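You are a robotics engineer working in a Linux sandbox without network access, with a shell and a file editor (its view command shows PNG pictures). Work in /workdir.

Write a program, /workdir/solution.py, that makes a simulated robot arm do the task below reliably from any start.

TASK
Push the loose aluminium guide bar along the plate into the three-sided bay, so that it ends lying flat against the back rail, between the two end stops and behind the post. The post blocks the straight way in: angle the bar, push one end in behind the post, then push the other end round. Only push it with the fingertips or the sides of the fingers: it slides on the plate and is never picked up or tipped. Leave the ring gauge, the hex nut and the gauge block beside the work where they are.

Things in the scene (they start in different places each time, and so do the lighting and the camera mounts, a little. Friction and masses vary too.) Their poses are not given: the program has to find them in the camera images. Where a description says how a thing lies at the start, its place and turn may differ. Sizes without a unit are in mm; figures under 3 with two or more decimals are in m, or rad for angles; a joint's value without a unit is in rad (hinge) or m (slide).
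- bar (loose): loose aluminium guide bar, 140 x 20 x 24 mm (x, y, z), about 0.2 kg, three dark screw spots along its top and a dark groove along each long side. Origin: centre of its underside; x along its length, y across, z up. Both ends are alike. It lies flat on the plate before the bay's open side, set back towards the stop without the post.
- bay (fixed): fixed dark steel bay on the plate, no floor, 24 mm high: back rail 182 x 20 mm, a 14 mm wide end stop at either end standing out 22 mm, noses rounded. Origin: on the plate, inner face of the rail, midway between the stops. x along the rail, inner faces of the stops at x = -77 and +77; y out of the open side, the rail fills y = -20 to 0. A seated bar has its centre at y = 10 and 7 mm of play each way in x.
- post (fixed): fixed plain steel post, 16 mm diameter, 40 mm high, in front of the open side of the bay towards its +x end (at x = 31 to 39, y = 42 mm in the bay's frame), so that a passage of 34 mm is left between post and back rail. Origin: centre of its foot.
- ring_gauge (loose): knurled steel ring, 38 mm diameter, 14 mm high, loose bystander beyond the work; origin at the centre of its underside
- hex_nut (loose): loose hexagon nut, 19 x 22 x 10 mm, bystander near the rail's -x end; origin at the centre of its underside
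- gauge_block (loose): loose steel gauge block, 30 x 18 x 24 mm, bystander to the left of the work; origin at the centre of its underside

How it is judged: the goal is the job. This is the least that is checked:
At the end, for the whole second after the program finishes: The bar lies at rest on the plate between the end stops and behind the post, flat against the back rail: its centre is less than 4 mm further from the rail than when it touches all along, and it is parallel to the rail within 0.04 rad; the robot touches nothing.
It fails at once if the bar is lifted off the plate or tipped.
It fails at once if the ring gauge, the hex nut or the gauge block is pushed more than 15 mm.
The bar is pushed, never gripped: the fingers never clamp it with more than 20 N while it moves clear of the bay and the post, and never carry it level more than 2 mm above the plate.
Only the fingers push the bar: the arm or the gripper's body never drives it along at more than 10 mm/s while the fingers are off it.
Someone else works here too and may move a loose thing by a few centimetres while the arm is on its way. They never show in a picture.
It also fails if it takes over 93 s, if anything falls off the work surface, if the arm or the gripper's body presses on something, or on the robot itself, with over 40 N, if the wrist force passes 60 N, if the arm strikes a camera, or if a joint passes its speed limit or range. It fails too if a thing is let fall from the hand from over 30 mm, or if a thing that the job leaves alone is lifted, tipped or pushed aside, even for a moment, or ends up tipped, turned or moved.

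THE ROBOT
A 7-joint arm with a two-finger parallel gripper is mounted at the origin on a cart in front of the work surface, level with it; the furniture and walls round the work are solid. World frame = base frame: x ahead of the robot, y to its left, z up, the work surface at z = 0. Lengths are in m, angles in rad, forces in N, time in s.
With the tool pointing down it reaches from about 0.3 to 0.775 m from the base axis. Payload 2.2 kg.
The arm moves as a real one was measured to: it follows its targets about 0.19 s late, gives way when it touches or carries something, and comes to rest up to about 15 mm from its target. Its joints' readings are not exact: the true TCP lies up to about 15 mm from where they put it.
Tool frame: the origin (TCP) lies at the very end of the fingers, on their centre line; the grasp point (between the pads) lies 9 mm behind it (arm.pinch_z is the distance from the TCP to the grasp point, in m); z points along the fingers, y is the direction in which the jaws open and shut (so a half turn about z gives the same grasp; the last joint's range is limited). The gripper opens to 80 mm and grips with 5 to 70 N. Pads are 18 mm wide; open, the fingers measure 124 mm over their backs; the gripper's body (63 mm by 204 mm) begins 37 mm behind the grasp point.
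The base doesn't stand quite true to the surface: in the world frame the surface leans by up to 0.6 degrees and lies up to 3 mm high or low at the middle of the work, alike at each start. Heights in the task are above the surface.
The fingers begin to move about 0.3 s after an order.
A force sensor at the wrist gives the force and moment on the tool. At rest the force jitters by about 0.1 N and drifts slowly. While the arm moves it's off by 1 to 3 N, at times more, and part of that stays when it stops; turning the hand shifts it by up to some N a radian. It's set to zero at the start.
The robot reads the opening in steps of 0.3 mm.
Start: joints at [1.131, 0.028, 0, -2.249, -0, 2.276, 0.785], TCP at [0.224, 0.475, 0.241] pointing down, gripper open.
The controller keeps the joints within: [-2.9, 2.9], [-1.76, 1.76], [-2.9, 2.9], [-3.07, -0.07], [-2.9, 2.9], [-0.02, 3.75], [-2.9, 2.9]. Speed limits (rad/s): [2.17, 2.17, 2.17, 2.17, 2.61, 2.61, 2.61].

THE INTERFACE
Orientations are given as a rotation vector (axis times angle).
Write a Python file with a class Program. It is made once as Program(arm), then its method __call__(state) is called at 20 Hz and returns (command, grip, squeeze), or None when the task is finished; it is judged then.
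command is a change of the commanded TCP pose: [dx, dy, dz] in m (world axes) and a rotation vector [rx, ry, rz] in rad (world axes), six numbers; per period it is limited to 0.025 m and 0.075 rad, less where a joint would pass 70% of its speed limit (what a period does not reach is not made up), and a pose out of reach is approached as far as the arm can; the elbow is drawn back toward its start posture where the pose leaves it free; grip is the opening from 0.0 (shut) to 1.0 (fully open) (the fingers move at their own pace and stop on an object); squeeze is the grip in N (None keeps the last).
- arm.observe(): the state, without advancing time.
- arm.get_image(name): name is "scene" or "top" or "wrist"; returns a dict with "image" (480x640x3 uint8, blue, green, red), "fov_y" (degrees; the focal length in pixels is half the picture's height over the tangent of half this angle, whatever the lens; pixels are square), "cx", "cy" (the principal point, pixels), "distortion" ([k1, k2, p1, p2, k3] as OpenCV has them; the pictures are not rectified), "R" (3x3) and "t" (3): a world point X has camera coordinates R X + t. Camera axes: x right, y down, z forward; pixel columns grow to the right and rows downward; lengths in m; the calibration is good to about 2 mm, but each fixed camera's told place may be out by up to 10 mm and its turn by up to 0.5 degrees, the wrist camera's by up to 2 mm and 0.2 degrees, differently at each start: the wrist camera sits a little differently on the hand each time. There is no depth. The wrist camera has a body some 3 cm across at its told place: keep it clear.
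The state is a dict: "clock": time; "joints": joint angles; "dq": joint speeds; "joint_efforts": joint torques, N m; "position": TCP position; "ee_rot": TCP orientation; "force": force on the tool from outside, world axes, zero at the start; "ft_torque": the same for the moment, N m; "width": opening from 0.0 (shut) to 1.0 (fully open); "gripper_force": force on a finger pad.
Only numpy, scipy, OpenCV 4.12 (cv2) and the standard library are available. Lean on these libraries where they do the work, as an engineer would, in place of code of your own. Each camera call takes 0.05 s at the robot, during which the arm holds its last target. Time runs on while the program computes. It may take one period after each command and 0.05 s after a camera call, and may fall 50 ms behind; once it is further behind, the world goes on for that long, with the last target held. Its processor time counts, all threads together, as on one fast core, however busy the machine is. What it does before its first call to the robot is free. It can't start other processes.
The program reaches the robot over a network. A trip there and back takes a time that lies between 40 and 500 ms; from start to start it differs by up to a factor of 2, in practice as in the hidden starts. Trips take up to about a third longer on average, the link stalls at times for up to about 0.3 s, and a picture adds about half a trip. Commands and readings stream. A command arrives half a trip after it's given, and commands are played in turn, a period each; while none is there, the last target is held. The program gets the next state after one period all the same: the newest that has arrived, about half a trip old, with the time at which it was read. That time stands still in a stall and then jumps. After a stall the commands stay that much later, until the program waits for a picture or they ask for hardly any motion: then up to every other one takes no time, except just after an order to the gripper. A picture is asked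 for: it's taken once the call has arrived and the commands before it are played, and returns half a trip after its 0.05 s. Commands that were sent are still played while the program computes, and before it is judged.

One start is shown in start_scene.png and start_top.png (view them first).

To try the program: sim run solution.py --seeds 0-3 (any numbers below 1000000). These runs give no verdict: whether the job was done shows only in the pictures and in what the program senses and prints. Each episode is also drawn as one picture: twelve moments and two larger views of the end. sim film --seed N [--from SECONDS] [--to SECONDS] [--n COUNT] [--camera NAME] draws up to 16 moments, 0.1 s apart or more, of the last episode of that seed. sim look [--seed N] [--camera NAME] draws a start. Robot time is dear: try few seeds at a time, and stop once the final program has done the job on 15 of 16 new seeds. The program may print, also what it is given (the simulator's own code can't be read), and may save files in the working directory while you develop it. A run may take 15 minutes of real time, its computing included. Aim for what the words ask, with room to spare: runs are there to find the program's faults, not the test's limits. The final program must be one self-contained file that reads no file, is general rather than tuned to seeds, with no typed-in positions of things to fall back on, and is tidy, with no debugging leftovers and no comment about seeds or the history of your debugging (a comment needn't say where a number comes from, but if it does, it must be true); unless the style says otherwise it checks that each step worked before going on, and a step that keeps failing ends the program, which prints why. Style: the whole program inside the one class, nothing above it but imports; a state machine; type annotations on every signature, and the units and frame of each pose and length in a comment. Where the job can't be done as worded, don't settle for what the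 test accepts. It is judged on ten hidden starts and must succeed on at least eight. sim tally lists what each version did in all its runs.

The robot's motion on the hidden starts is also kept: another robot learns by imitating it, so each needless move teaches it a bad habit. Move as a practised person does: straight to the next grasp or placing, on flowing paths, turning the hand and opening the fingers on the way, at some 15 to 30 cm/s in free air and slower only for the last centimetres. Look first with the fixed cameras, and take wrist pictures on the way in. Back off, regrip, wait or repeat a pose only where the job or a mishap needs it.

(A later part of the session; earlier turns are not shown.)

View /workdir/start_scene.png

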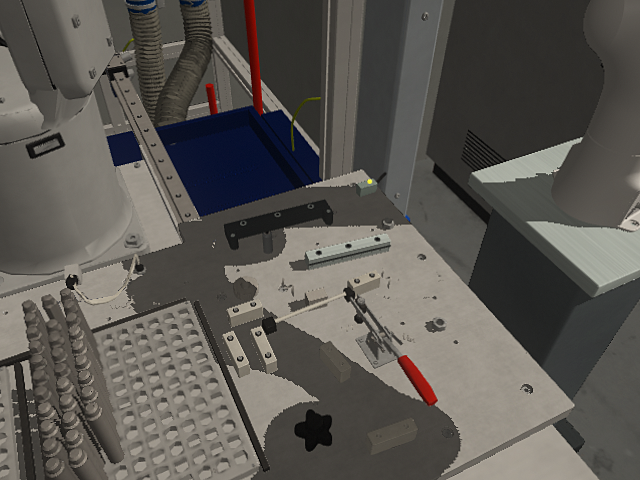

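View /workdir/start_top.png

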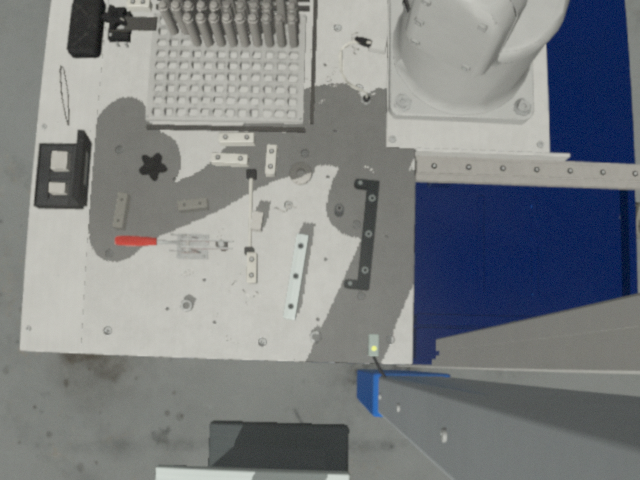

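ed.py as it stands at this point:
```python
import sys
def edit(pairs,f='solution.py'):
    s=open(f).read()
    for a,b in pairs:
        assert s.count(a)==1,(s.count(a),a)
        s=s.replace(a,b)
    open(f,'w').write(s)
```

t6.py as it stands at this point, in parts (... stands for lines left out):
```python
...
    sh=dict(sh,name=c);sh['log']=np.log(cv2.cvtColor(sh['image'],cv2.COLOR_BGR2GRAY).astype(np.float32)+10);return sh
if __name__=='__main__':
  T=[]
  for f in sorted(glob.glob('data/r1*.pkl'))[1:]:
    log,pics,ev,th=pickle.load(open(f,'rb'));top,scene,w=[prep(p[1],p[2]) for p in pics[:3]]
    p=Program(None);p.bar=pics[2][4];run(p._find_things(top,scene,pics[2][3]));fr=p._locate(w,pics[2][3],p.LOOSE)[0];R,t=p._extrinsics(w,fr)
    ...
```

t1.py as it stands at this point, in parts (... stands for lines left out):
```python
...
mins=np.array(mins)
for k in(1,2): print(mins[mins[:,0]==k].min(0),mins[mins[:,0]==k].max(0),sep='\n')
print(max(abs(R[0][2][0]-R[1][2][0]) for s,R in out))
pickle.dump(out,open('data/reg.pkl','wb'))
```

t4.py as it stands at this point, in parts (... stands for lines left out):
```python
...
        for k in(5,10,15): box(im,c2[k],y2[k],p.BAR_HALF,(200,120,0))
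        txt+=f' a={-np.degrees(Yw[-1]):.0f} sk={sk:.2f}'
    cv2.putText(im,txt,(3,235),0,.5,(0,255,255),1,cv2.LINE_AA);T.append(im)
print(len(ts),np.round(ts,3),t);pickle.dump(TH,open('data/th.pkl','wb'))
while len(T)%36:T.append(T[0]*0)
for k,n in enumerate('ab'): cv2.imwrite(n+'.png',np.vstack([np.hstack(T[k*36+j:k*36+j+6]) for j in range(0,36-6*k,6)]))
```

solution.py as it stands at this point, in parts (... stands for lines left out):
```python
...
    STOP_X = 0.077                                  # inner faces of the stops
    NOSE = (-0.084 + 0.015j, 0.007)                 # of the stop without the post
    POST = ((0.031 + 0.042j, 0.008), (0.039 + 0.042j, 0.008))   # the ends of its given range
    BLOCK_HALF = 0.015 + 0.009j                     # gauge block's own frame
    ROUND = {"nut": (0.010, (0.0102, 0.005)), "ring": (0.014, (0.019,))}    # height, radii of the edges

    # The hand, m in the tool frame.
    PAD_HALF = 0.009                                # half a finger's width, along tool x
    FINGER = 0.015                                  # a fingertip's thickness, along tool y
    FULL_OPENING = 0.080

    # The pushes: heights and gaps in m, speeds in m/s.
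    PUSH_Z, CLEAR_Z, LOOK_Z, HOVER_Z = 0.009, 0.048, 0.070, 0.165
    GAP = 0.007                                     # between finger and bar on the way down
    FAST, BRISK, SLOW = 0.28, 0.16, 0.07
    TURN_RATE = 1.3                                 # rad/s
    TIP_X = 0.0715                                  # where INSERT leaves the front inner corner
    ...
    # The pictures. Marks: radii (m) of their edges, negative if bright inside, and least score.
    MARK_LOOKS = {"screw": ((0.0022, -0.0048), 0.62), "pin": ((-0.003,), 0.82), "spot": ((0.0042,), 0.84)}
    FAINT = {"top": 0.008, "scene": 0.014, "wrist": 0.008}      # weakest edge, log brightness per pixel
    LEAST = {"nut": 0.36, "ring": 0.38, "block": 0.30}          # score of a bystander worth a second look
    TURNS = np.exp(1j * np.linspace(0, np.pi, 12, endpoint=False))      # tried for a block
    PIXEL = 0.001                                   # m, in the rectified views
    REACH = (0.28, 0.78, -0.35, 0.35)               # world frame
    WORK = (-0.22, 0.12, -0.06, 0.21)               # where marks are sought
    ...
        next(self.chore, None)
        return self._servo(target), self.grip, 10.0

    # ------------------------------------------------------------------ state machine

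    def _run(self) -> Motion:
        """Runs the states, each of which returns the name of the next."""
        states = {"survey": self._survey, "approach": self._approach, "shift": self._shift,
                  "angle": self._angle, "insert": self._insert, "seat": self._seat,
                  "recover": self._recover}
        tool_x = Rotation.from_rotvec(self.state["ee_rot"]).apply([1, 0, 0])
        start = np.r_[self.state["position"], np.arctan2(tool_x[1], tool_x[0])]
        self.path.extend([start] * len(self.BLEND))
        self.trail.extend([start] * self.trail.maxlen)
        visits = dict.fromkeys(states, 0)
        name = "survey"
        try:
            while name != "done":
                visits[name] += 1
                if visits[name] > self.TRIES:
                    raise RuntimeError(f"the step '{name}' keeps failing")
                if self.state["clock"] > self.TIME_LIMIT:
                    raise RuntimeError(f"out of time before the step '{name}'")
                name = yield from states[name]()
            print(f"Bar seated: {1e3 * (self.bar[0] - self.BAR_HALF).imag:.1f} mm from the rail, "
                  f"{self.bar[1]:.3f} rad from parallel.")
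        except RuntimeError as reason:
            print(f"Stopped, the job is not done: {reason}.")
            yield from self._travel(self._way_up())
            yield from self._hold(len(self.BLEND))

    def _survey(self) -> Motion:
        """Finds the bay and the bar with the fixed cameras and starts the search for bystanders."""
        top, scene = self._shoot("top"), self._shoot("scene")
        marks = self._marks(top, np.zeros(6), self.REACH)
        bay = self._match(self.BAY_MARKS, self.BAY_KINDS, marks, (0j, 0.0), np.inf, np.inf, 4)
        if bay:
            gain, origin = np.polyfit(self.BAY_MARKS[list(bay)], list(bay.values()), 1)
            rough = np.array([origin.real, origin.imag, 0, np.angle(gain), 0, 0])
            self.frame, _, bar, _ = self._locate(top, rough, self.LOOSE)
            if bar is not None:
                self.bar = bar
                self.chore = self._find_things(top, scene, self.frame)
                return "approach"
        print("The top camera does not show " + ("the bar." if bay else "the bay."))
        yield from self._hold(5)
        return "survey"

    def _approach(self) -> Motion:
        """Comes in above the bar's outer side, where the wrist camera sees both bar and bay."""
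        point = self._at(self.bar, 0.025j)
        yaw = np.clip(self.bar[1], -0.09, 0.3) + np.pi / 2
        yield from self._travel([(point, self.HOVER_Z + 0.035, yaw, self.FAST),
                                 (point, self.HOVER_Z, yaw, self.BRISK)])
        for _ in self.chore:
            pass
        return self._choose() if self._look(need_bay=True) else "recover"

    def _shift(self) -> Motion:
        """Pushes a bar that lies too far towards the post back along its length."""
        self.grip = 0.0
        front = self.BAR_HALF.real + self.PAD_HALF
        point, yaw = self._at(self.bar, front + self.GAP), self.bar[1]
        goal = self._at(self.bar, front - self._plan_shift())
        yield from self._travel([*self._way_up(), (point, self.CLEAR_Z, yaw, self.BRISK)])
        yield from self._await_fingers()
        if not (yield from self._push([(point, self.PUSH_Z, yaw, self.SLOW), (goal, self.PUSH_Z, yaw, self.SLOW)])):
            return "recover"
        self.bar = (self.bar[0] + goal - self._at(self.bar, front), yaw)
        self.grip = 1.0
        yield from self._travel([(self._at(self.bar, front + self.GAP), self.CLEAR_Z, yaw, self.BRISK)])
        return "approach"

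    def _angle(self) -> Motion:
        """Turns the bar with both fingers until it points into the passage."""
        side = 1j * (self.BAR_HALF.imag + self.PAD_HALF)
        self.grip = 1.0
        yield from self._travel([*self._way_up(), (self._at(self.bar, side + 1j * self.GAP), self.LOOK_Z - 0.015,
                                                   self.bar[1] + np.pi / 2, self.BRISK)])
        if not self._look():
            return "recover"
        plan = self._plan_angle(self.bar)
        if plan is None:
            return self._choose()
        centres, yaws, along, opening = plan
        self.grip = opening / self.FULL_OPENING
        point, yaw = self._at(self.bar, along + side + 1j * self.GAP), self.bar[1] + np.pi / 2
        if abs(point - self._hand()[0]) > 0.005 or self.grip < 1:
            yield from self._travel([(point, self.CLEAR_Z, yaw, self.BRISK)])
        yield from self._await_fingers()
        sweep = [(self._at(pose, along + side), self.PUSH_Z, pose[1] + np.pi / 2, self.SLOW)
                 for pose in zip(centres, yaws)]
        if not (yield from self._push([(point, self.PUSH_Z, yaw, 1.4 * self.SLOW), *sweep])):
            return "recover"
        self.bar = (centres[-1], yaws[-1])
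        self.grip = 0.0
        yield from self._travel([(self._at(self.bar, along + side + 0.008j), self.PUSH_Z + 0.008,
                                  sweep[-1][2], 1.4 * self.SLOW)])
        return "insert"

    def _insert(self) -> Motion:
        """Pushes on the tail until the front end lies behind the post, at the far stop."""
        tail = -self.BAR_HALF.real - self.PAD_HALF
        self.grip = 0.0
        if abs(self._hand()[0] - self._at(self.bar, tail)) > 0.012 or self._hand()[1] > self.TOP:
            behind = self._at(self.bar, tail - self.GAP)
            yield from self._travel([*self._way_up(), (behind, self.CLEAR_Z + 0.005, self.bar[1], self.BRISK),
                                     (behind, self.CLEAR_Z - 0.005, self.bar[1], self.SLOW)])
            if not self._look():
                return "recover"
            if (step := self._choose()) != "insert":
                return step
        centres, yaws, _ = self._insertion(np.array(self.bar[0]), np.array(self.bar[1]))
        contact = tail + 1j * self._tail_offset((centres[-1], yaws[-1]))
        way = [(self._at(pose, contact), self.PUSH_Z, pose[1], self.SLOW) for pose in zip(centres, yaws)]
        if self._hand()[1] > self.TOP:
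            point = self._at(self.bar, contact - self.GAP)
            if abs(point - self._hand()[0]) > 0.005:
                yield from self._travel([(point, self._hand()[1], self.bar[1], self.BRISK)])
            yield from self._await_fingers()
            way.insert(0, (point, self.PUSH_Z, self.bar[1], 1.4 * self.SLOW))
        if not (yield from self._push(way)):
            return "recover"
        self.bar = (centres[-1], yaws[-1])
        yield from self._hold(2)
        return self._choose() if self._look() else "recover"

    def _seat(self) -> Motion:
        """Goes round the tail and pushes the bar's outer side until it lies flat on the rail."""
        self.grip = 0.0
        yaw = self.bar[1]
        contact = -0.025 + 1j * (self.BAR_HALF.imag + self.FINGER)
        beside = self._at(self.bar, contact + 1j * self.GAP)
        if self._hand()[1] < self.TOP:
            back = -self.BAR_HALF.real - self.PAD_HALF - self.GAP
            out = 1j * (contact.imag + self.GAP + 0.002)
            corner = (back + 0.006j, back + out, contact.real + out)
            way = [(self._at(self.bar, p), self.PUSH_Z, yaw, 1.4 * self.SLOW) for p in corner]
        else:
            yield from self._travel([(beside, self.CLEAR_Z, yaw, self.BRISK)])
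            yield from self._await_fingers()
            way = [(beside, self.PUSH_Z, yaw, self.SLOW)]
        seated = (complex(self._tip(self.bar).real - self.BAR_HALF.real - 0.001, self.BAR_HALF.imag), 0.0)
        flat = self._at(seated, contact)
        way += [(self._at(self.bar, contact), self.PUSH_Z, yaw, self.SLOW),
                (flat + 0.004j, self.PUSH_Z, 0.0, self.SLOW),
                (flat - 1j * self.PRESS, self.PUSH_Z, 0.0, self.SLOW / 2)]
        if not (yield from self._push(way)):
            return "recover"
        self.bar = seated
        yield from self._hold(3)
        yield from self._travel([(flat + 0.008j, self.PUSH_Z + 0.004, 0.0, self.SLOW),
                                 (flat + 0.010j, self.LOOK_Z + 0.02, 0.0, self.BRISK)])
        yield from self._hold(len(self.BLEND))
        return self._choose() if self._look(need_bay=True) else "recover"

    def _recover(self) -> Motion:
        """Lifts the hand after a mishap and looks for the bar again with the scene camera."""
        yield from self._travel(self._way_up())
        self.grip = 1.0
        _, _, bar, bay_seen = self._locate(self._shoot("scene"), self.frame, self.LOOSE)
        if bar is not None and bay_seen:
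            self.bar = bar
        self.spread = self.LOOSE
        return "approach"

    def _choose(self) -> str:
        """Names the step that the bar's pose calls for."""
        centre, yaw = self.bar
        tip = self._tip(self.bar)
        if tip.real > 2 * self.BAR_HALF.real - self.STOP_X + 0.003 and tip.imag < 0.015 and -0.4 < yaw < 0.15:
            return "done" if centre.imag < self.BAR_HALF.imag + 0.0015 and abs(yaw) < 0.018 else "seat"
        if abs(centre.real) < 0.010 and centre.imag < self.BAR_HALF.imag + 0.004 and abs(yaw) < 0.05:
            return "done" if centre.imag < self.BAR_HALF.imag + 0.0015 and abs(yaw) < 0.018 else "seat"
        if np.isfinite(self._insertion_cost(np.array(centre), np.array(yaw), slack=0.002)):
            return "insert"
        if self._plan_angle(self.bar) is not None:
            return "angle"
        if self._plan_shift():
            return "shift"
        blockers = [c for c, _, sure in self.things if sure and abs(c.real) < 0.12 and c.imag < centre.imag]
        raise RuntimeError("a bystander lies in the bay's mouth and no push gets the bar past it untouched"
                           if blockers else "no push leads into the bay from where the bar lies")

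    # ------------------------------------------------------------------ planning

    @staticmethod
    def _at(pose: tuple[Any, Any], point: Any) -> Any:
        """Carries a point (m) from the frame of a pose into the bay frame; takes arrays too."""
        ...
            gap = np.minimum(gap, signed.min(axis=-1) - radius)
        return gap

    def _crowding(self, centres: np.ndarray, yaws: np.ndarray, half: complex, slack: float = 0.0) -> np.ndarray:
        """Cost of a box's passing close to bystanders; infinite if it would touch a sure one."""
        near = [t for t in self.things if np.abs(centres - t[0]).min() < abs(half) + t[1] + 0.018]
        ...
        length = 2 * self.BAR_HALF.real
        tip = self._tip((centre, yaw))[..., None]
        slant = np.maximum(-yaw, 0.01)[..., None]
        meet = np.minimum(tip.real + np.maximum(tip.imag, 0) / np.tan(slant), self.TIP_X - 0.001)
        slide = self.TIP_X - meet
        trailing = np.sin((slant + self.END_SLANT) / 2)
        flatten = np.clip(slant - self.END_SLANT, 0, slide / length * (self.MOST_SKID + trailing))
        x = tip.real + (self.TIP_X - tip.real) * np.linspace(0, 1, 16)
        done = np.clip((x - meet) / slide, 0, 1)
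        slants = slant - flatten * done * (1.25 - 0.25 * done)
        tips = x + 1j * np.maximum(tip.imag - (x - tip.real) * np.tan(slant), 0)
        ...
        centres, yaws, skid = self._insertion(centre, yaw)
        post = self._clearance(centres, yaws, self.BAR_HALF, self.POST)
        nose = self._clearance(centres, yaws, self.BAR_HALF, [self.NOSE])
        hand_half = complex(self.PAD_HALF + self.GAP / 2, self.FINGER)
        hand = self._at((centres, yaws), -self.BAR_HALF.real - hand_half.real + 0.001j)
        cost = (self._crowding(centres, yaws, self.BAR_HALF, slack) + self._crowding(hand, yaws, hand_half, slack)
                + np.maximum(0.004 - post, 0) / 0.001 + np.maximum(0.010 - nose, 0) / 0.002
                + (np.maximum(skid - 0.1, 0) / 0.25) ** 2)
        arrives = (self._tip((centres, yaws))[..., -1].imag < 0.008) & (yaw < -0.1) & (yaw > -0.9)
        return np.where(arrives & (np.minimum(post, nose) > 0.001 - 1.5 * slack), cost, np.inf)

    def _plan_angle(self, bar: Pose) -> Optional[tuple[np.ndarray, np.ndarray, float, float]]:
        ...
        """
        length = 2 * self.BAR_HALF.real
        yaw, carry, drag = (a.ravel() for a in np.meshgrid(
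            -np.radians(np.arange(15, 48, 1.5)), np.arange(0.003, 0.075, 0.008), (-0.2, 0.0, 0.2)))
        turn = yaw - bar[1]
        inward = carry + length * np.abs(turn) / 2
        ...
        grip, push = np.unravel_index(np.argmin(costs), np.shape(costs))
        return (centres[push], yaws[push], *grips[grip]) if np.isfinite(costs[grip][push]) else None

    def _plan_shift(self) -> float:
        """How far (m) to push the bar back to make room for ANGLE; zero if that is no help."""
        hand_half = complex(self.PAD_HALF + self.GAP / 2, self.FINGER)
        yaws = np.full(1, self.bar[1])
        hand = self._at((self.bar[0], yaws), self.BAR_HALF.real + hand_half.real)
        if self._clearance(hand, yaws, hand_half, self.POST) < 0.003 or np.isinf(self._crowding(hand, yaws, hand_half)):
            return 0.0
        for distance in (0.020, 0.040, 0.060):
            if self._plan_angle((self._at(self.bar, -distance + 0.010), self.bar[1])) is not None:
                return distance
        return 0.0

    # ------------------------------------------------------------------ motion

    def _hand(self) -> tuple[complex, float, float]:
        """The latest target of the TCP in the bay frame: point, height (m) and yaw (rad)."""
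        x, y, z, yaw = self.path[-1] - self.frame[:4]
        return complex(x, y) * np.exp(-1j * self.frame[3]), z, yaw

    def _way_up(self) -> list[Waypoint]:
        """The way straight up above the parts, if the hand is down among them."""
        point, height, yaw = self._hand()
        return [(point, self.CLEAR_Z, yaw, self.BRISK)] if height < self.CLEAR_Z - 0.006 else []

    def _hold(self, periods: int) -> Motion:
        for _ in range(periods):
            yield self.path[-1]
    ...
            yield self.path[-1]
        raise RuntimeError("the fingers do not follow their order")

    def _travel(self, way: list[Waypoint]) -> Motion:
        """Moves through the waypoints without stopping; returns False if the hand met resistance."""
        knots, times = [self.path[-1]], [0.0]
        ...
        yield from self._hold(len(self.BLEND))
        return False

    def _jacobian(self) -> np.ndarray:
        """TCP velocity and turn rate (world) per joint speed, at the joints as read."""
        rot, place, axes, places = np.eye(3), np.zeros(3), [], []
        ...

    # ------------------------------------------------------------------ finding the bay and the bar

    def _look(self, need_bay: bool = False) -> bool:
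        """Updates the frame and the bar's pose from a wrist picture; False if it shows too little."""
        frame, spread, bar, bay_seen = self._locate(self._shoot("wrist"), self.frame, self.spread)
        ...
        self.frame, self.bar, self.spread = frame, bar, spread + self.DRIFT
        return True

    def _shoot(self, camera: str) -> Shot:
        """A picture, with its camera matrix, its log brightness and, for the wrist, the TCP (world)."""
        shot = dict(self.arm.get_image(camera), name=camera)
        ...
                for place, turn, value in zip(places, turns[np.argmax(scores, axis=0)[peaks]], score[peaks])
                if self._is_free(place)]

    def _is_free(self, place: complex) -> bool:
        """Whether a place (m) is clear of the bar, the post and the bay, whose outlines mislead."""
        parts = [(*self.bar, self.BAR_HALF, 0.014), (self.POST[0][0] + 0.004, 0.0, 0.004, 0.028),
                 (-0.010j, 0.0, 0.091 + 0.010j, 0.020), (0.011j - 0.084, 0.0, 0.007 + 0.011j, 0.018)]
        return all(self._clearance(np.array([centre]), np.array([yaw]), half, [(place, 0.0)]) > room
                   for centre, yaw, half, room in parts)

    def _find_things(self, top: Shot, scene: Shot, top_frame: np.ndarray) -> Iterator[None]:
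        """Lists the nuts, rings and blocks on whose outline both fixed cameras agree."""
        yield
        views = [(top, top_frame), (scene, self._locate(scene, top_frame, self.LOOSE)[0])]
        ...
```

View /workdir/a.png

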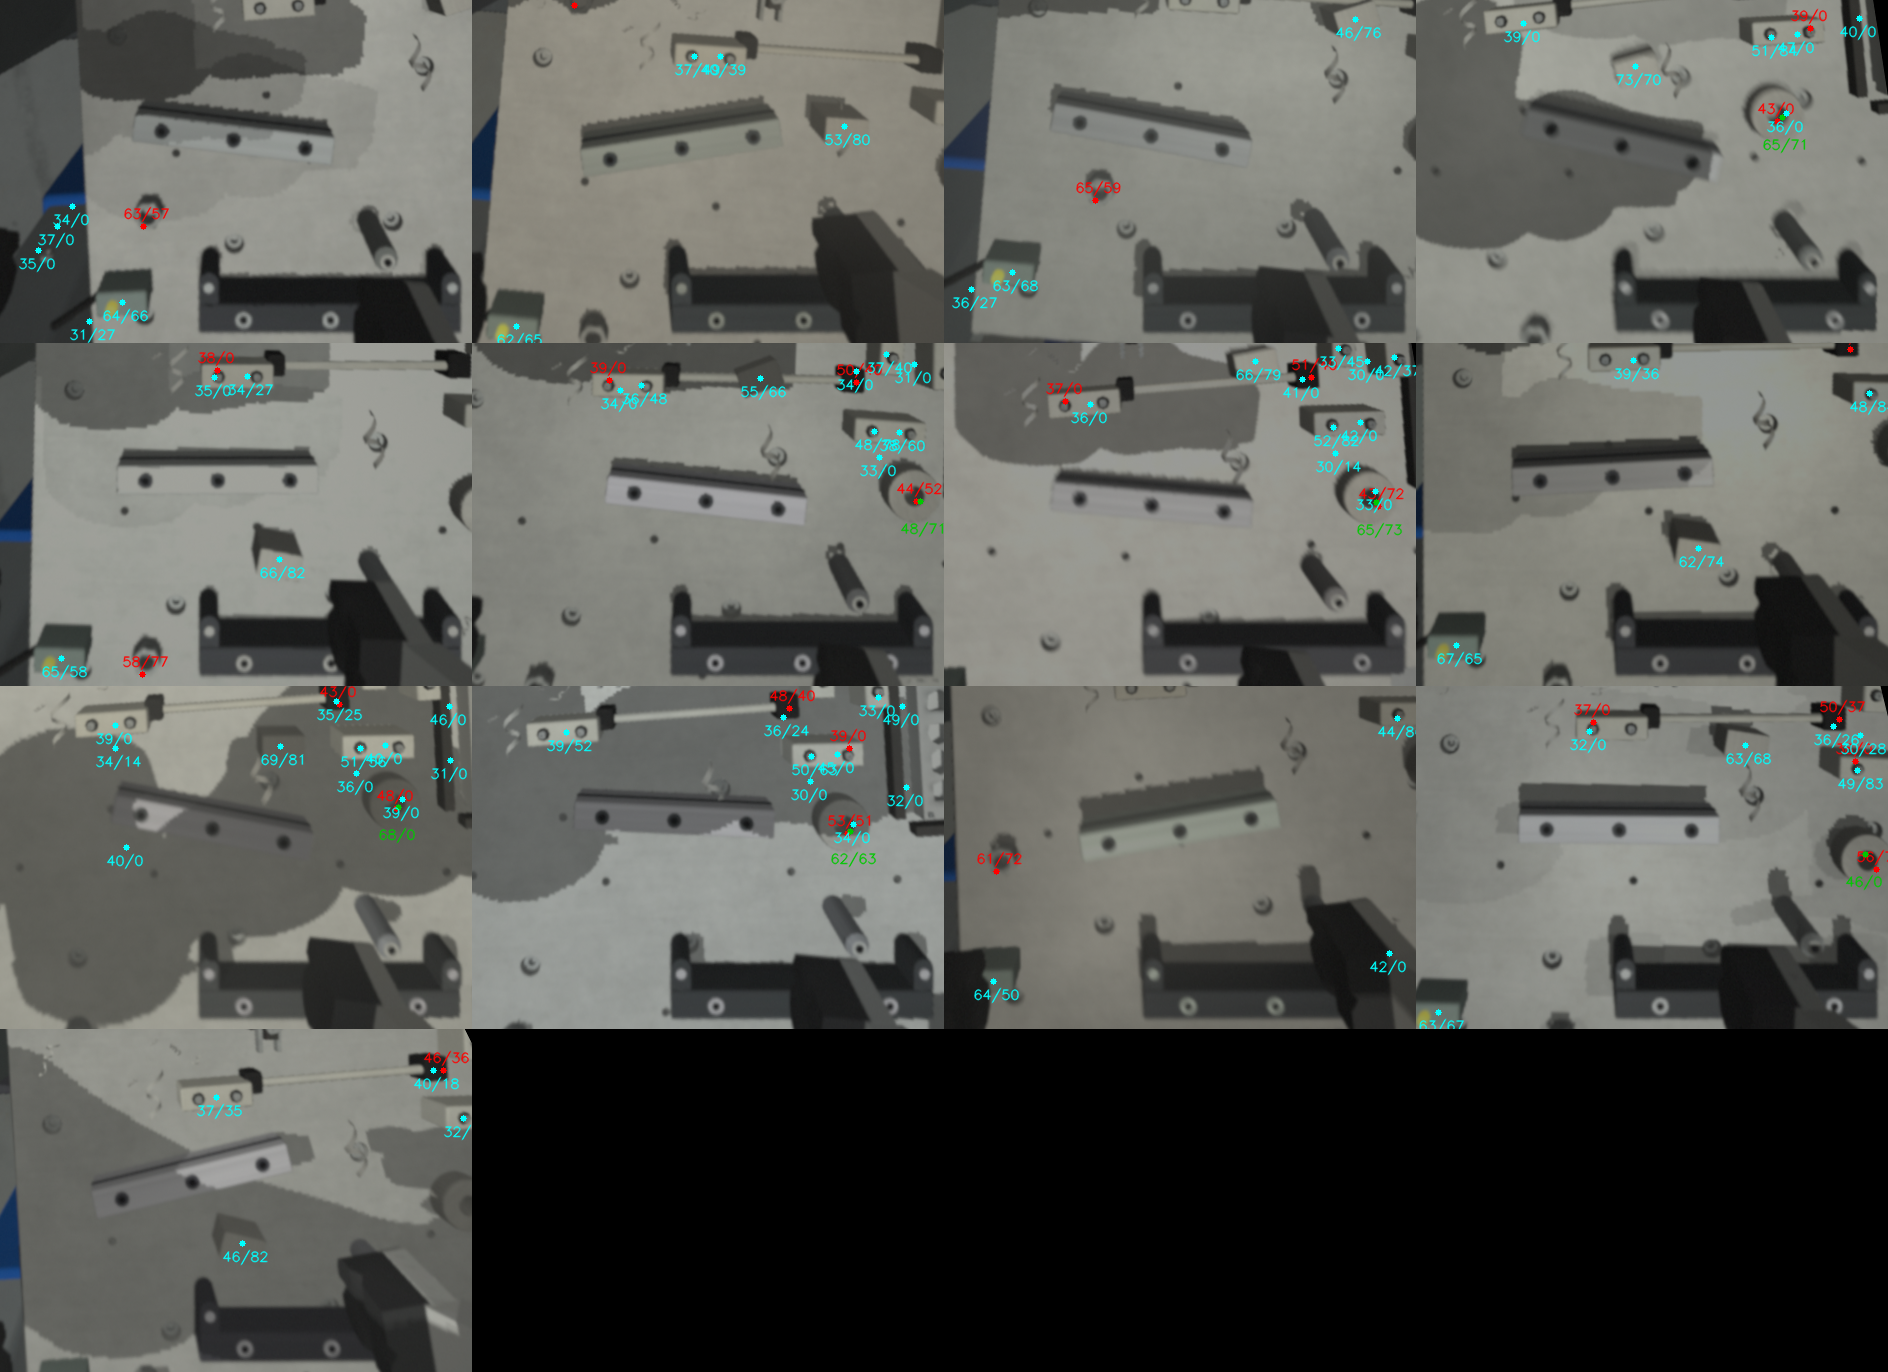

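```bash
cd /workdir; python3 - <<'E'
from ed import edit
s=open('solution.py').read()
i=s.index("    # ------------------------------------------------------------------ state machine")
j=s.index("    # ------------------------------------------------------------------ planning")
s=s[:i]+'''    # ------------------------------------------------------------------ state machine

    def _run(self) -> Motion:
        """Runs the states, each of which returns the name of the next.

        A mishap (InterruptedError) leads to "recover"; a RuntimeError ends the program.
        """
        states = {"survey": self._survey, "approach": self._approach, "shift": self._shift,
                  "angle": self._angle, "insert": self._insert, "seat": self._seat,
                  "recover": self._recover}
        tool_x = Rotation.from_rotvec(self.state["ee_rot"]).apply([1, 0, 0])
        start = np.r_[self.state["position"], np.arctan2(tool_x[1], tool_x[0])]
        self.path.extend([start] * self.path.maxlen)
        self.trail.extend([start] * self.trail.maxlen)
        visits = dict.fromkeys(states, 0)
        name = "survey"
        while name != "done":
            try:
                visits[name] += 1
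                if visits[name] > self.TRIES:
                    raise RuntimeError(f"the step '{name}' has been tried {self.TRIES} times")
                if self.state["clock"] > self.TIME_LIMIT:
                    raise RuntimeError(f"no time is left for the step '{name}'")
                name = yield from states[name]()
            except InterruptedError as mishap:
                print(f"In the step '{name}' {mishap}; looking again.")
                name = "recover"
            except RuntimeError as reason:
                print(f"Stopped, the job is not done: {reason}.")
                yield from self._travel(self._way_up(), guarded=False)
                yield from self._hold(len(self.BLEND))
                return
        print(f"Bar seated: {1e3 * (self.bar[0] - self.BAR_HALF).imag:.1f} mm from the rail, "
              f"{abs(self.bar[1]):.3f} rad from parallel.")

    def _survey(self) -> Motion:
        """Finds the bay and the bar with the fixed cameras and starts the search for bystanders."""
        top, scene = self._shoot("top"), self._shoot("scene")
        for shot in (top, scene):
            marks = self._marks(shot, np.zeros(6), self.REACH)
            bay = self._match(self.BAY_MARKS, self.BAY_KINDS, marks, (0j, 0.0), np.inf, np.inf, 4)
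            if not bay:
                continue
            gain, origin = np.polyfit(self.BAY_MARKS[list(bay)], list(bay.values()), 1)
            rough = np.array([origin.real, origin.imag, 0, np.angle(gain), 0, 0])
            frame, _, bar, _ = self._locate(shot, rough, self.LOOSE)
            if bar is not None:
                self.frame, self.bar = frame, bar
                self.chore = self._find_things([top, scene])
                return "approach"
        print("The fixed cameras do not show the bay and the bar.")
        yield from self._hold(5)
        return "survey"

    def _approach(self) -> Motion:
        """Comes in above the bar's outer side, where the wrist camera sees both bar and bay."""
        self.grip = 1.0
        point = self._at(self.bar, 0.025j)
        yaw = np.clip(self.bar[1], -0.09, 0.3) + np.pi / 2
        hover = (point, self.HOVER_Z, yaw, self.BRISK)
        if self._hand()[1] > self.SWING_Z:
            yield from self._travel([(point, self.SWING_Z, yaw, self.FAST), hover])
        else:
            yield from self._travel([*self._way_up(), hover], rest=len(self.BLEND))
        for _ in self.chore:
            yield self.path[-1]
        self._check_things(self._look(need_bay=True))
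        return self._choose()

    def _shift(self) -> Motion:
        """Pushes the bar back along its length, to make room for ANGLE."""
        self.grip = 0.0
        distance = self._plan_shift()
        front = self.BAR_HALF.real + self.PAD_HALF
        point, yaw = self._at(self.bar, front + self.GAP), self.bar[1]
        yield from self._travel([*self._way_up(), (point, self.CLEAR_Z, yaw, self.BRISK)])
        yield from self._await_fingers()
        yield from self._travel([(point, self.PUSH_Z, yaw, self.NEAR),
                                 (self._at(self.bar, front - distance), self.PUSH_Z, yaw, self.SLOW)], rest=4)
        self.bar = (self._at(self.bar, -distance), yaw)
        yield from self._travel([(self._at(self.bar, front + self.GAP), self.PUSH_Z + self.GAP, yaw, self.NEAR)])
        return "approach"

    def _angle(self) -> Motion:
        """Turns the bar with both fingers until it points into the passage."""
        if self._hand()[1] < self.LOOK_Z:
            return "approach"
        side = 1j * (self.BAR_HALF.imag + self.PAD_HALF)
        yield from self._travel([(self._at(self.bar, side + 1j * self.GAP), self.CLEAR_Z + 0.007,
                                  self.bar[1] + np.pi / 2, self.BRISK)])
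        self._look()
        plan = self._plan_angle(self.bar)
        if plan is None:
            return self._choose()
        centres, yaws, along, opening = plan
        self.grip = opening / self.FULL_OPENING
        sweep = [(self._at(pose, along + side), self.PUSH_Z, pose[1] + np.pi / 2, self.SLOW)
                 for pose in zip(centres, yaws)]
        yield from self._land(self._at(self.bar, along + side + 1j * self.GAP), sweep[0][2])
        yield from self._travel(sweep, rest=4)
        self.bar = (centres[-1], yaws[-1])
        self.grip = 0.0
        yield from self._travel([(self._at(self.bar, along + side + 1j * self.GAP), self.PUSH_Z + self.GAP,
                                  sweep[-1][2], self.NEAR)])
        return "insert"

    def _insert(self) -> Motion:
        """Pushes on the tail until the front end lies behind the post, at the far stop."""
        self.grip = 0.0
        tail = -self.BAR_HALF.real - self.PAD_HALF
        at_tail = abs(self._hand()[0] - self._at(self.bar, tail)) < 0.015 and self._hand()[1] < self.TOP
        if not at_tail:
            behind = self._at(self.bar, tail - self.GAP)
            yield from self._travel([*self._way_up(), (behind, self.CLEAR_Z + 0.005, self.bar[1], self.BRISK),
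                                     (behind, self.CLEAR_Z - 0.005, self.bar[1], self.SLOW)])
            self._look()
            if (step := self._choose()) != "insert":
                return step
        centres, yaws, _ = self._insertion(np.array(self.bar[0]), np.array(self.bar[1]))
        contact = tail + 1j * self._tail_offset((centres[-1], yaws[-1]))
        if not at_tail:
            yield from self._land(self._at(self.bar, contact - self.GAP), self.bar[1])
        yield from self._travel([(self._at(pose, contact), self.PUSH_Z, pose[1], self.SLOW)
                                 for pose in zip(centres, yaws)], rest=6)
        self.bar = (centres[-1], yaws[-1])
        self._look()
        return self._choose()

    def _seat(self) -> Motion:
        """Goes round the tail and pushes the bar's outer side until it lies flat on the rail."""
        self.grip = 0.0
        yaw = self.bar[1]
        seated = (complex(self._tip(self.bar).real - self.BAR_HALF.real - 0.001, self.BAR_HALF.imag), 0.0)
        contact = self._plan_seat(seated)
        back = -self.BAR_HALF.real - self.PAD_HALF - self.GAP
        out = 1j * (contact.imag + self.GAP + 0.002)
        corner = self._at(self.bar, np.array([back + 0.006j, back + out, contact.real + out]))
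        swept = np.r_[np.linspace(corner[0], corner[1], 3), np.linspace(corner[1], corner[2], 6)]
        if self._hand()[1] >= self.TOP:
            yield from self._land(corner[2], yaw)
        elif self._crowding(swept, np.full(len(swept), yaw), self.FIST_HALF) < 1:
            yield from self._travel([(point, self.PUSH_Z, yaw, self.NEAR) for point in corner])
        else:
            yield from self._travel([(self._hand()[0] - 0.004, self.CLEAR_Z, yaw, self.NEAR)])
            yield from self._land(corner[2], yaw)
        flat = self._at(seated, contact)
        yield from self._travel([(self._at(self.bar, contact), self.PUSH_Z, yaw, self.SLOW),
                                 (flat + 0.004j, self.PUSH_Z, 0.0, self.SLOW),
                                 (flat - 1j * self.PRESS, self.PUSH_Z, 0.0, self.SLOW / 2)], rest=6)
        self.bar = seated
        yield from self._travel([(flat + 1j * self.GAP, self.PUSH_Z + 0.004, 0.0, self.SLOW),
                                 (flat + 1j * self.GAP, self.LOOK_Z, 0.0, self.BRISK)], rest=len(self.BLEND))
        self._look(need_bay=True)
        return self._choose()

    def _recover(self) -> Motion:
        """Lifts the hand after a mishap and looks for the bar again with the scene camera."""
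        yield from self._travel(self._way_up(), guarded=False)
        _, _, bar, bay_seen = self._locate(self._shoot("scene"), self.frame, self.LOOSE)
        if bar is not None and bay_seen:
            self.bar = bar
        self.spread = self.LOOSE
        return "approach"

    def _choose(self) -> str:
        """Names the step that the bar's pose calls for."""
        centre, yaw = self.bar
        tip = self._tip(self.bar)
        gap = centre.imag - self.BAR_HALF.imag
        if abs(centre.real) < 0.010 and abs(gap) < 0.005 and abs(yaw) < 0.07:
            return "done" if gap < 0.0015 and abs(yaw) < 0.018 and self._hand()[1] > self.TOP else "seat"
        tail_clears_stop = tip.real - 2 * self.BAR_HALF.real > 0.003 - self.STOP_X
        if tail_clears_stop and tip.imag < 0.015 and -0.4 < yaw < 0.15:
            return "seat"
        if np.isfinite(self._insertion_cost(np.array(centre), np.array(yaw), slack=0.002)):
            return "insert"
        if self._plan_angle(self.bar) is not None:
            return "angle"
        if self._plan_shift():
            return "shift"
        raise RuntimeError("a bystander lies in the bay's mouth, and no push gets the bar past it untouched"
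                           if self._mouth_crowded() else "no clear push leads into the bay from where the bar lies")

'''+s[j:]
i=s.index("    def _plan_shift(");j=s.index("    # ------------------------------------------------------------------ motion")
s=s[:i]+'''    def _plan_shift(self) -> float:
        """How far (m) to push the bar back to make room for ANGLE; zero if that is no help."""
        for distance in (0.020, 0.035, 0.050, 0.065, 0.080):
            centres = self._at(self.bar, np.linspace(0, -distance, 4))
            yaws = np.full(4, self.bar[1])
            hand = self._at((centres, yaws), self.BAR_HALF.real + self.PAD_HALF + self.GAP)
            if (self._clearance(hand, yaws, self.FIST_HALF, self.POST) < 0.004
                    or np.isinf(self._crowding(hand, yaws, self.FIST_HALF) + self._crowding(centres, yaws, self.BAR_HALF))):
                break
            if self._plan_angle((self._at(self.bar, 0.010 - distance), self.bar[1])) is not None:
                return distance
        return 0.0

    def _plan_seat(self, seated: Pose) -> complex:
        """Where the TCP goes beside the bar (m, bar frame) to swing it to its seated pose."""
        contacts = np.array([-0.025, -0.012, -0.040, 0.0]) + 1j * (self.BAR_HALF.imag + self.FINGER)
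        hand = np.linspace(self._at(self.bar, contacts + 1j * self.GAP), self._at(seated, contacts), 4, axis=1)
        yaws = np.linspace(self.bar[1], 0.0, 4)
        cost = self._crowding(hand, yaws, self.FIST_HALF) + 0.2 * np.arange(len(contacts))
        cost[self._clearance(hand, yaws, self.FIST_HALF, self.POST) < 0.003] = np.inf
        if np.isinf(cost.min()):
            raise RuntimeError("a bystander leaves the fingers no room to seat the bar")
        return contacts[cost.argmin()]

'''+s[j:]
i=s.index("    def _travel(");j=s.index("    def _jacobian(")
s=s[:i]+'''    def _land(self, point: complex, yaw: float) -> Motion:
        """Brings the fingers down at a point (m) and yaw (rad), from straight above."""
        here, height, _ = self._hand()
        if abs(point - here) > 0.006 or height > self.LOOK_Z - 0.02:
            yield from self._travel([(point, min(height, self.CLEAR_Z), yaw, self.BRISK)])
        yield from self._await_fingers()
        yield from self._travel([(point, self.PUSH_Z, yaw, self.NEAR)])

    def _travel(self, way: list[Waypoint], rest: int = 0, guarded: bool = True) -> Motion:
        """Moves through the waypoints without stopping, then rests for some periods.

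        If the hand meets resistance on a guarded move, it gives way and the move is broken off.
        """
        knots, times = [self.path[-1]], [0.0]
        for point, height, yaw, speed in way:
            turned = point * np.exp(1j * self.frame[3])
            knots.append(self.frame[:4] + [turned.real, turned.imag, height, yaw])
            step = knots[-1] - knots[-2]
            times.append(times[-1] + max(np.linalg.norm(step[:3]) / speed, abs(step[3]) / self.TURN_RATE, 1e-6))
        periods = int(np.ceil(times[-1] / self.PERIOD))
        for now in np.arange(1, periods + rest + 1) * times[-1] / max(periods, 1):
            yield np.array([np.interp(now, times, axis) for axis in np.transpose(knots)])
            force = np.linalg.norm(self.state["force"])
            if guarded and force > self.FORCE_LIMIT:
                away = np.r_[self.state["position"] + 0.006 * self.state["force"] / force, self.trail[-6][3]]
                yield from np.linspace(self.path[-1], away, 4)[1:]
                yield from self._hold(len(self.BLEND))
                raise InterruptedError(f"the fingers met {force:.0f} N")

'''+s[j:]
i=s.index("    def _look(");j=s.index("    def _shoot(")
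s=s[:i]+'''    def _look(self, need_bay: bool = False) -> Shot:
        """Updates the frame and the bar's pose from a wrist picture, which it returns."""
        shot = self._shoot("wrist")
        frame, spread, bar, bay_seen = self._locate(shot, self.frame, self.spread)
        if bar is None or (need_bay and not bay_seen):
            raise InterruptedError("the wrist camera did not show the " + ("bar" if bar is None else "bay"))
        self.frame, self.spread, self.bar = frame, spread + self.DRIFT, bar
        return shot

'''+s[j:]
i=s.index("    def _find_things(")
s=s[:i]+'''    def _find_things(self, shots: list[Shot]) -> Iterator[None]:
        """Lists the nuts, rings and blocks on whose outline the fixed cameras agree."""
        views = []
        for shot in shots:
            yield
            views.append((shot, self._locate(shot, self.frame, self.LOOSE)[0]))
        for kind, (least, _) in self.LEVELS.items():
            yield
            self.sightings += yield from self._search(kind, self.TURNS[kind], views, self.AROUND, least)

    def _spot(self, shot: Shot, kind: str, turns: np.ndarray, place: complex, reach: float) -> Optional[Thing]:
        """The bystander of a kind that a wrist picture shows clearly within reach (m) of a place."""
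        side = reach + 0.024
        window = (place.real - side, place.real + side, place.imag - side, place.imag + side)
        search = self._search(kind, turns, [(shot, self.frame)], window, self.CLEARLY)
        try:
            while True:
                next(search)
        except StopIteration as end:
            return max((thing for thing in end.value if abs(thing[1] - place) < reach),
                       key=lambda thing: thing[3], default=None)

    def _check_things(self, shot: Shot) -> None:
        """Turns the sightings into discs to keep clear of. Those near the work are checked in a
        wrist picture, and one that has gone from its place is sought round about it."""
        self.things = []
        for kind, place, turn, score in self.sightings:
            sure = score > self.LEVELS[kind][1]
            found = None
            if self._gap(place, self.bar, self.BAR_HALF) < 0.06 or self._gap(place, *self.MOUTH) < 0.03:
                found = self._spot(shot, kind, np.array([turn]), place, 0.005)
                if sure and found is None:
                    found = self._spot(shot, kind, self.TURNS[kind], place, 0.05)
            self.things += self._discs(kind, place, turn, sure and found is None)
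            if found is not None:
                self.things += self._discs(*found[:3], True)

    def _discs(self, kind: str, place: complex, turn: complex, sure: bool) -> list[tuple[complex, float, bool]]:
        """Discs (centre, radius; m) that cover a bystander."""
        if kind != "block":
            return [(place, self.ROUND[kind][1][0] + 0.001, sure)]
        half = self.BLOCK_HALF
        return [(place + turn * half.real * share, abs(complex(half.real / 3, half.imag)), sure)
                for share in (-2 / 3, 0, 2 / 3)]
'''
i=s.index("    def _is_free(");j=s.index("    def _find_things(")
s=s[:i]+'''    def _is_free(self, place: complex) -> bool:
        """Whether a place (m) is clear of the bar, the post, the rail and the near stop, whose
        outlines mislead."""
        return (self._gap(place, self.bar, self.BAR_HALF) > 0.014
                and min(abs(place - centre) for centre, _ in self.POST) > 0.028
                and self._gap(place, (-0.010j, 0.0), 0.091 + 0.010j) > 0.020
                and self._gap(place, (0.011j - 0.084, 0.0), 0.007 + 0.011j) > 0.018)

'''+s[j:]
open('solution.py','w').write(s)
edit([
('''    def _crowding(''','''    def _gap(self, point: complex, pose: Pose, half: complex) -> float:
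        """Distance (m) from a point to a box."""
        return float(self._clearance(np.array([pose[0]]), np.array([pose[1]]), half, [(point, 0.0)]))

    def _mouth_crowded(self) -> bool:
        """Whether a bystander lies in front of the bay's open side."""
        return any(sure and self._gap(centre, *self.MOUTH) < 0 for centre, _, sure in self.things)

    def _crowding('''),
('''        meet = np.minimum(tip.real + np.maximum(tip.imag, 0) / np.tan(slant), self.TIP_X - 0.001)
        slide = self.TIP_X - meet
        trailing = np.sin((slant + self.END_SLANT) / 2)
        flatten = np.clip(slant - self.END_SLANT, 0, slide / length * (self.MOST_SKID + trailing))
        x = tip.real + (self.TIP_X - tip.real) * np.linspace(0, 1, 16)
''','''        end_slant = self.LOW_SLANT if self._mouth_crowded() else self.END_SLANT
        meet = np.minimum(tip.real + np.maximum(tip.imag, 0) / np.tan(slant), self.TIP_X - 0.001)
        slide = self.TIP_X - meet
        trailing = np.sin((slant + end_slant) / 2)
        flatten = np.clip(slant - end_slant, 0, slide / length * (self.MOST_SKID + trailing))
        end = np.minimum(self.TIP_X, self.STOP_X - 2 * self.BAR_HALF.imag * np.sin(slant - flatten))
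        x = tip.real + (end - tip.real) * np.linspace(0, 1, 16)
'''),
('''        hand_half = complex(self.PAD_HALF + self.GAP / 2, self.FINGER)
        hand = self._at((centres, yaws), -self.BAR_HALF.real - hand_half.real + 0.001j)
''','''        hand_half = self.FIST_HALF + self.GAP / 2
        offset = self._tail_offset((centres[..., -1:], yaws[..., -1:]))
        hand = self._at((centres, yaws), -self.BAR_HALF.real - hand_half.real + 1j * offset)
        in_reach = np.abs(self._at((complex(*self.frame[:2]), self.frame[3]), hand[..., 0])) > self.LEAST_REACH
'''),
("np.where(arrives & (np","np.where(in_reach & arrives & (np"),
("np.arange(15, 48, 1.5)","np.arange(12, 48, 1.5)"),
("np.arange(0.003, 0.075, 0.008)","np.arange(0.003, 0.080, 0.006)"),
('''    FULL_OPENING = 0.080
''','''    FIST_HALF = complex(PAD_HALF, FINGER)           # half size of the shut fingers
    FULL_OPENING = 0.080
    LEAST_REACH = 0.295                             # from the base axis
'''),
("PUSH_Z, CLEAR_Z, LOOK_Z, HOVER_Z = 0.009, 0.048, 0.070, 0.165","PUSH_Z, CLEAR_Z, LOOK_Z, HOVER_Z, SWING_Z = 0.009, 0.048, 0.090, 0.165, 0.200"),
("FAST, BRISK, SLOW = 0.28, 0.16, 0.07","FAST, BRISK, NEAR, SLOW = 0.28, 0.16, 0.10, 0.07"),
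('''    MOST_SKID''','''    LOW_SLANT = 0.17                                # the same, to pass a bystander in the mouth
    MOST_SKID'''),
('''    BLOCK_HALF =''','''    MOUTH = ((-0.02 + 0.05j, 0.0), 0.07 + 0.04j)    # the space before the bay: pose, half size
    BLOCK_HALF ='''),
('''    LEAST = {"nut": 0.36, "ring": 0.38, "block": 0.30}          # score of a bystander worth a second look
    TURNS = np.exp(1j * np.linspace(0, np.pi, 12, endpoint=False))      # tried for a block
''','''    # Scores from the fixed cameras at which a bystander is possible, and at which it is sure.
    LEVELS = {"nut": (0.34, 0.43), "ring": (0.38, 0.45), "block": (0.30, 0.50)}
    CLEARLY = 0.52                                  # the score that is sure from the wrist camera
    TURNS = {"nut": np.ones(1), "ring": np.ones(1), "block": np.exp(1j * np.pi * np.arange(12) / 12)}
'''),
])
E
cat > t7.py <<'E'
import pickle,time,glob,numpy as np,cv2
from solution import Program
from t6 import run,prep
def plan(p):
    seq=[]
    try:
        for k in range(3):
            st=p._choose();seq.append(st)
            if st=='shift': d=p._plan_shift();seq.append(d);p.bar=(p._at(p.bar,-d),p.bar[1])
            elif st=='angle':
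                C,Y,al,op=p._plan_angle(p.bar);c2,y2,sk=p._insertion(C[-1],Y[-1]);su=[t for t in p.things if t[2]]
                seq.append(f"a={-np.degrees(Y[-1]):.0f} sk={sk:.2f} clr={p._clearance(C,Y,p.BAR_HALF,su)*1e3:.0f},{p._clearance(c2,y2,p.BAR_HALF,su)*1e3:.0f} op={op} al={al}")
                p.bar=(c2[-1],y2[-1]);seq.append(p._plan_seat((0.001+.01j,0.)).real);break
            else:break
    except RuntimeError as e: seq.append(str(e)[:30])
    return seq
if __name__=='__main__':
  for f in sorted(glob.glob('data/r1*.pkl'))[1:]:
    log,pics,ev,th=pickle.load(open(f,'rb'));top,scene,w=[prep(p[1],p[2]) for p in pics[:3]]
    p=Program(None);p.bar=pics[2][4];p.frame=pics[2][3];run(p._find_things([top,scene]));t=time.time();p.frame=p._locate(w,p.frame,p.LOOSE)[0];t1=time.time();p._check_things(w);t2=time.time()
    print(f,f'{t1-t:.3f} {t2-t1:.3f}',plan(p),f'{time.time()-t2:.3f}')
  TH={}
  for s,R in pickle.load(open('data/reg.pkl','rb')):
    p=Program(None);(s0,f0,b),(s1,f1,_)=R;s0['tcp']=s1['tcp']=None;s0['name']='top';s1['name']='scene';p.bar=b;p.frame=f0
    for kind,(least,sure) in p.LEVELS.items():
        for k,pl,tu,sc in run(p._search(kind,p.TURNS[kind],[(s0,f0),(s1,f1)],p.AROUND,least)): p.things+=p._discs(k,pl,tu,sc>sure)
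    TH[s]=(b,f0,p.things);r=plan(p)
    if r[0]!='angle' or int(r[1].split('clr=')[1].split(',')[1].split()[0])<15: print(s,r)
  pickle.dump(TH,open('data/th.pkl','wb'))
E
OMP_NUM_THREADS=1 python3 t7.py
```

```text
data/r18151887.pkl 0.086 0.010 ['angle', 'a=34 sk=0.59 clr=30,29 op=0.08 al=0.0', np.float64(-0.025)] 0.082
data/r18358664.pkl 0.086 0.051 ['angle', 'a=30 sk=0.15 clr=23,78 op=0.08 al=0.0', np.float64(-0.025)] 0.047
data/r18361799.pkl 0.083 0.004 ['angle', 'a=32 sk=0.60 clr=11,11 op=0.08 al=0.0', np.float64(-0.025)] 0.043
data/r18369107.pkl 0.073 0.064 ['angle', 'a=40 sk=0.18 clr=27,60 op=0.08 al=0.0', np.float64(-0.025)] 0.072
data/r18455918.pkl 0.077 0.037 ['shift', 0.05, 'angle', 'a=26 sk=0.12 clr=15,7 op=0.08 al=0.0', np.float64(0.0)] 0.240
data/r18477914.pkl 0.080 0.033 ['angle', 'a=26 sk=0.16 clr=60,60 op=0.08 al=0.0', np.float64(-0.025)] 0.052
data/r18479016.pkl 0.082 0.051 ['angle', 'a=33 sk=0.16 clr=58,56 op=0.08 al=0.0', np.float64(-0.025)] 0.058
data/r18483499.pkl 0.080 0.021 ['shift', 0.035, 'angle', 'a=29 sk=0.15 clr=11,12 op=0.08 al=0.0', np.float64(0.0)] 0.152
data/r18500790.pkl 0.069 0.084 ['angle', 'a=14 sk=-0.07 clr=42,77 op=0.06 al=0.012', np.float64(-0.025)] 0.085
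data/r18518431.pkl 0.084 0.124 ['angle', 'a=39 sk=0.19 clr=31,42 op=0.06 al=0.0', np.float64(-0.025)] 0.079
data/r18526441.pkl 0.072 0.001 ['angle', 'a=20 sk=0.16 clr=45,45 op=0.08 al=0.0', np.float64(-0.025)] 0.036
data/r18540975.pkl 0.080 0.034 ['angle', 'a=36 sk=0.16 clr=41,53 op=0.08 al=0.0', np.float64(-0.025)] 0.048
data/r18545615.pkl 0.066 0.027 ["a bystander lies in the bay's "] 0.106
13 ["a bystander lies in the bay's "]
17 ["a bystander lies in the bay's "]
31 ['shift', 0.035, 'angle', 'a=29 sk=0.16 clr=15,13 op=0.08 al=0.0', np.float64(0.0)]
66 ["a bystander lies in the bay's "]
72 ["a bystander lies in the bay's "]
93 ["a bystander lies in the bay's "]
124 ["a bystander lies in the bay's "]
129 ['angle', 'a=32 sk=0.60 clr=11,11 op=0.08 al=0.0', np.float64(-0.025)]
```

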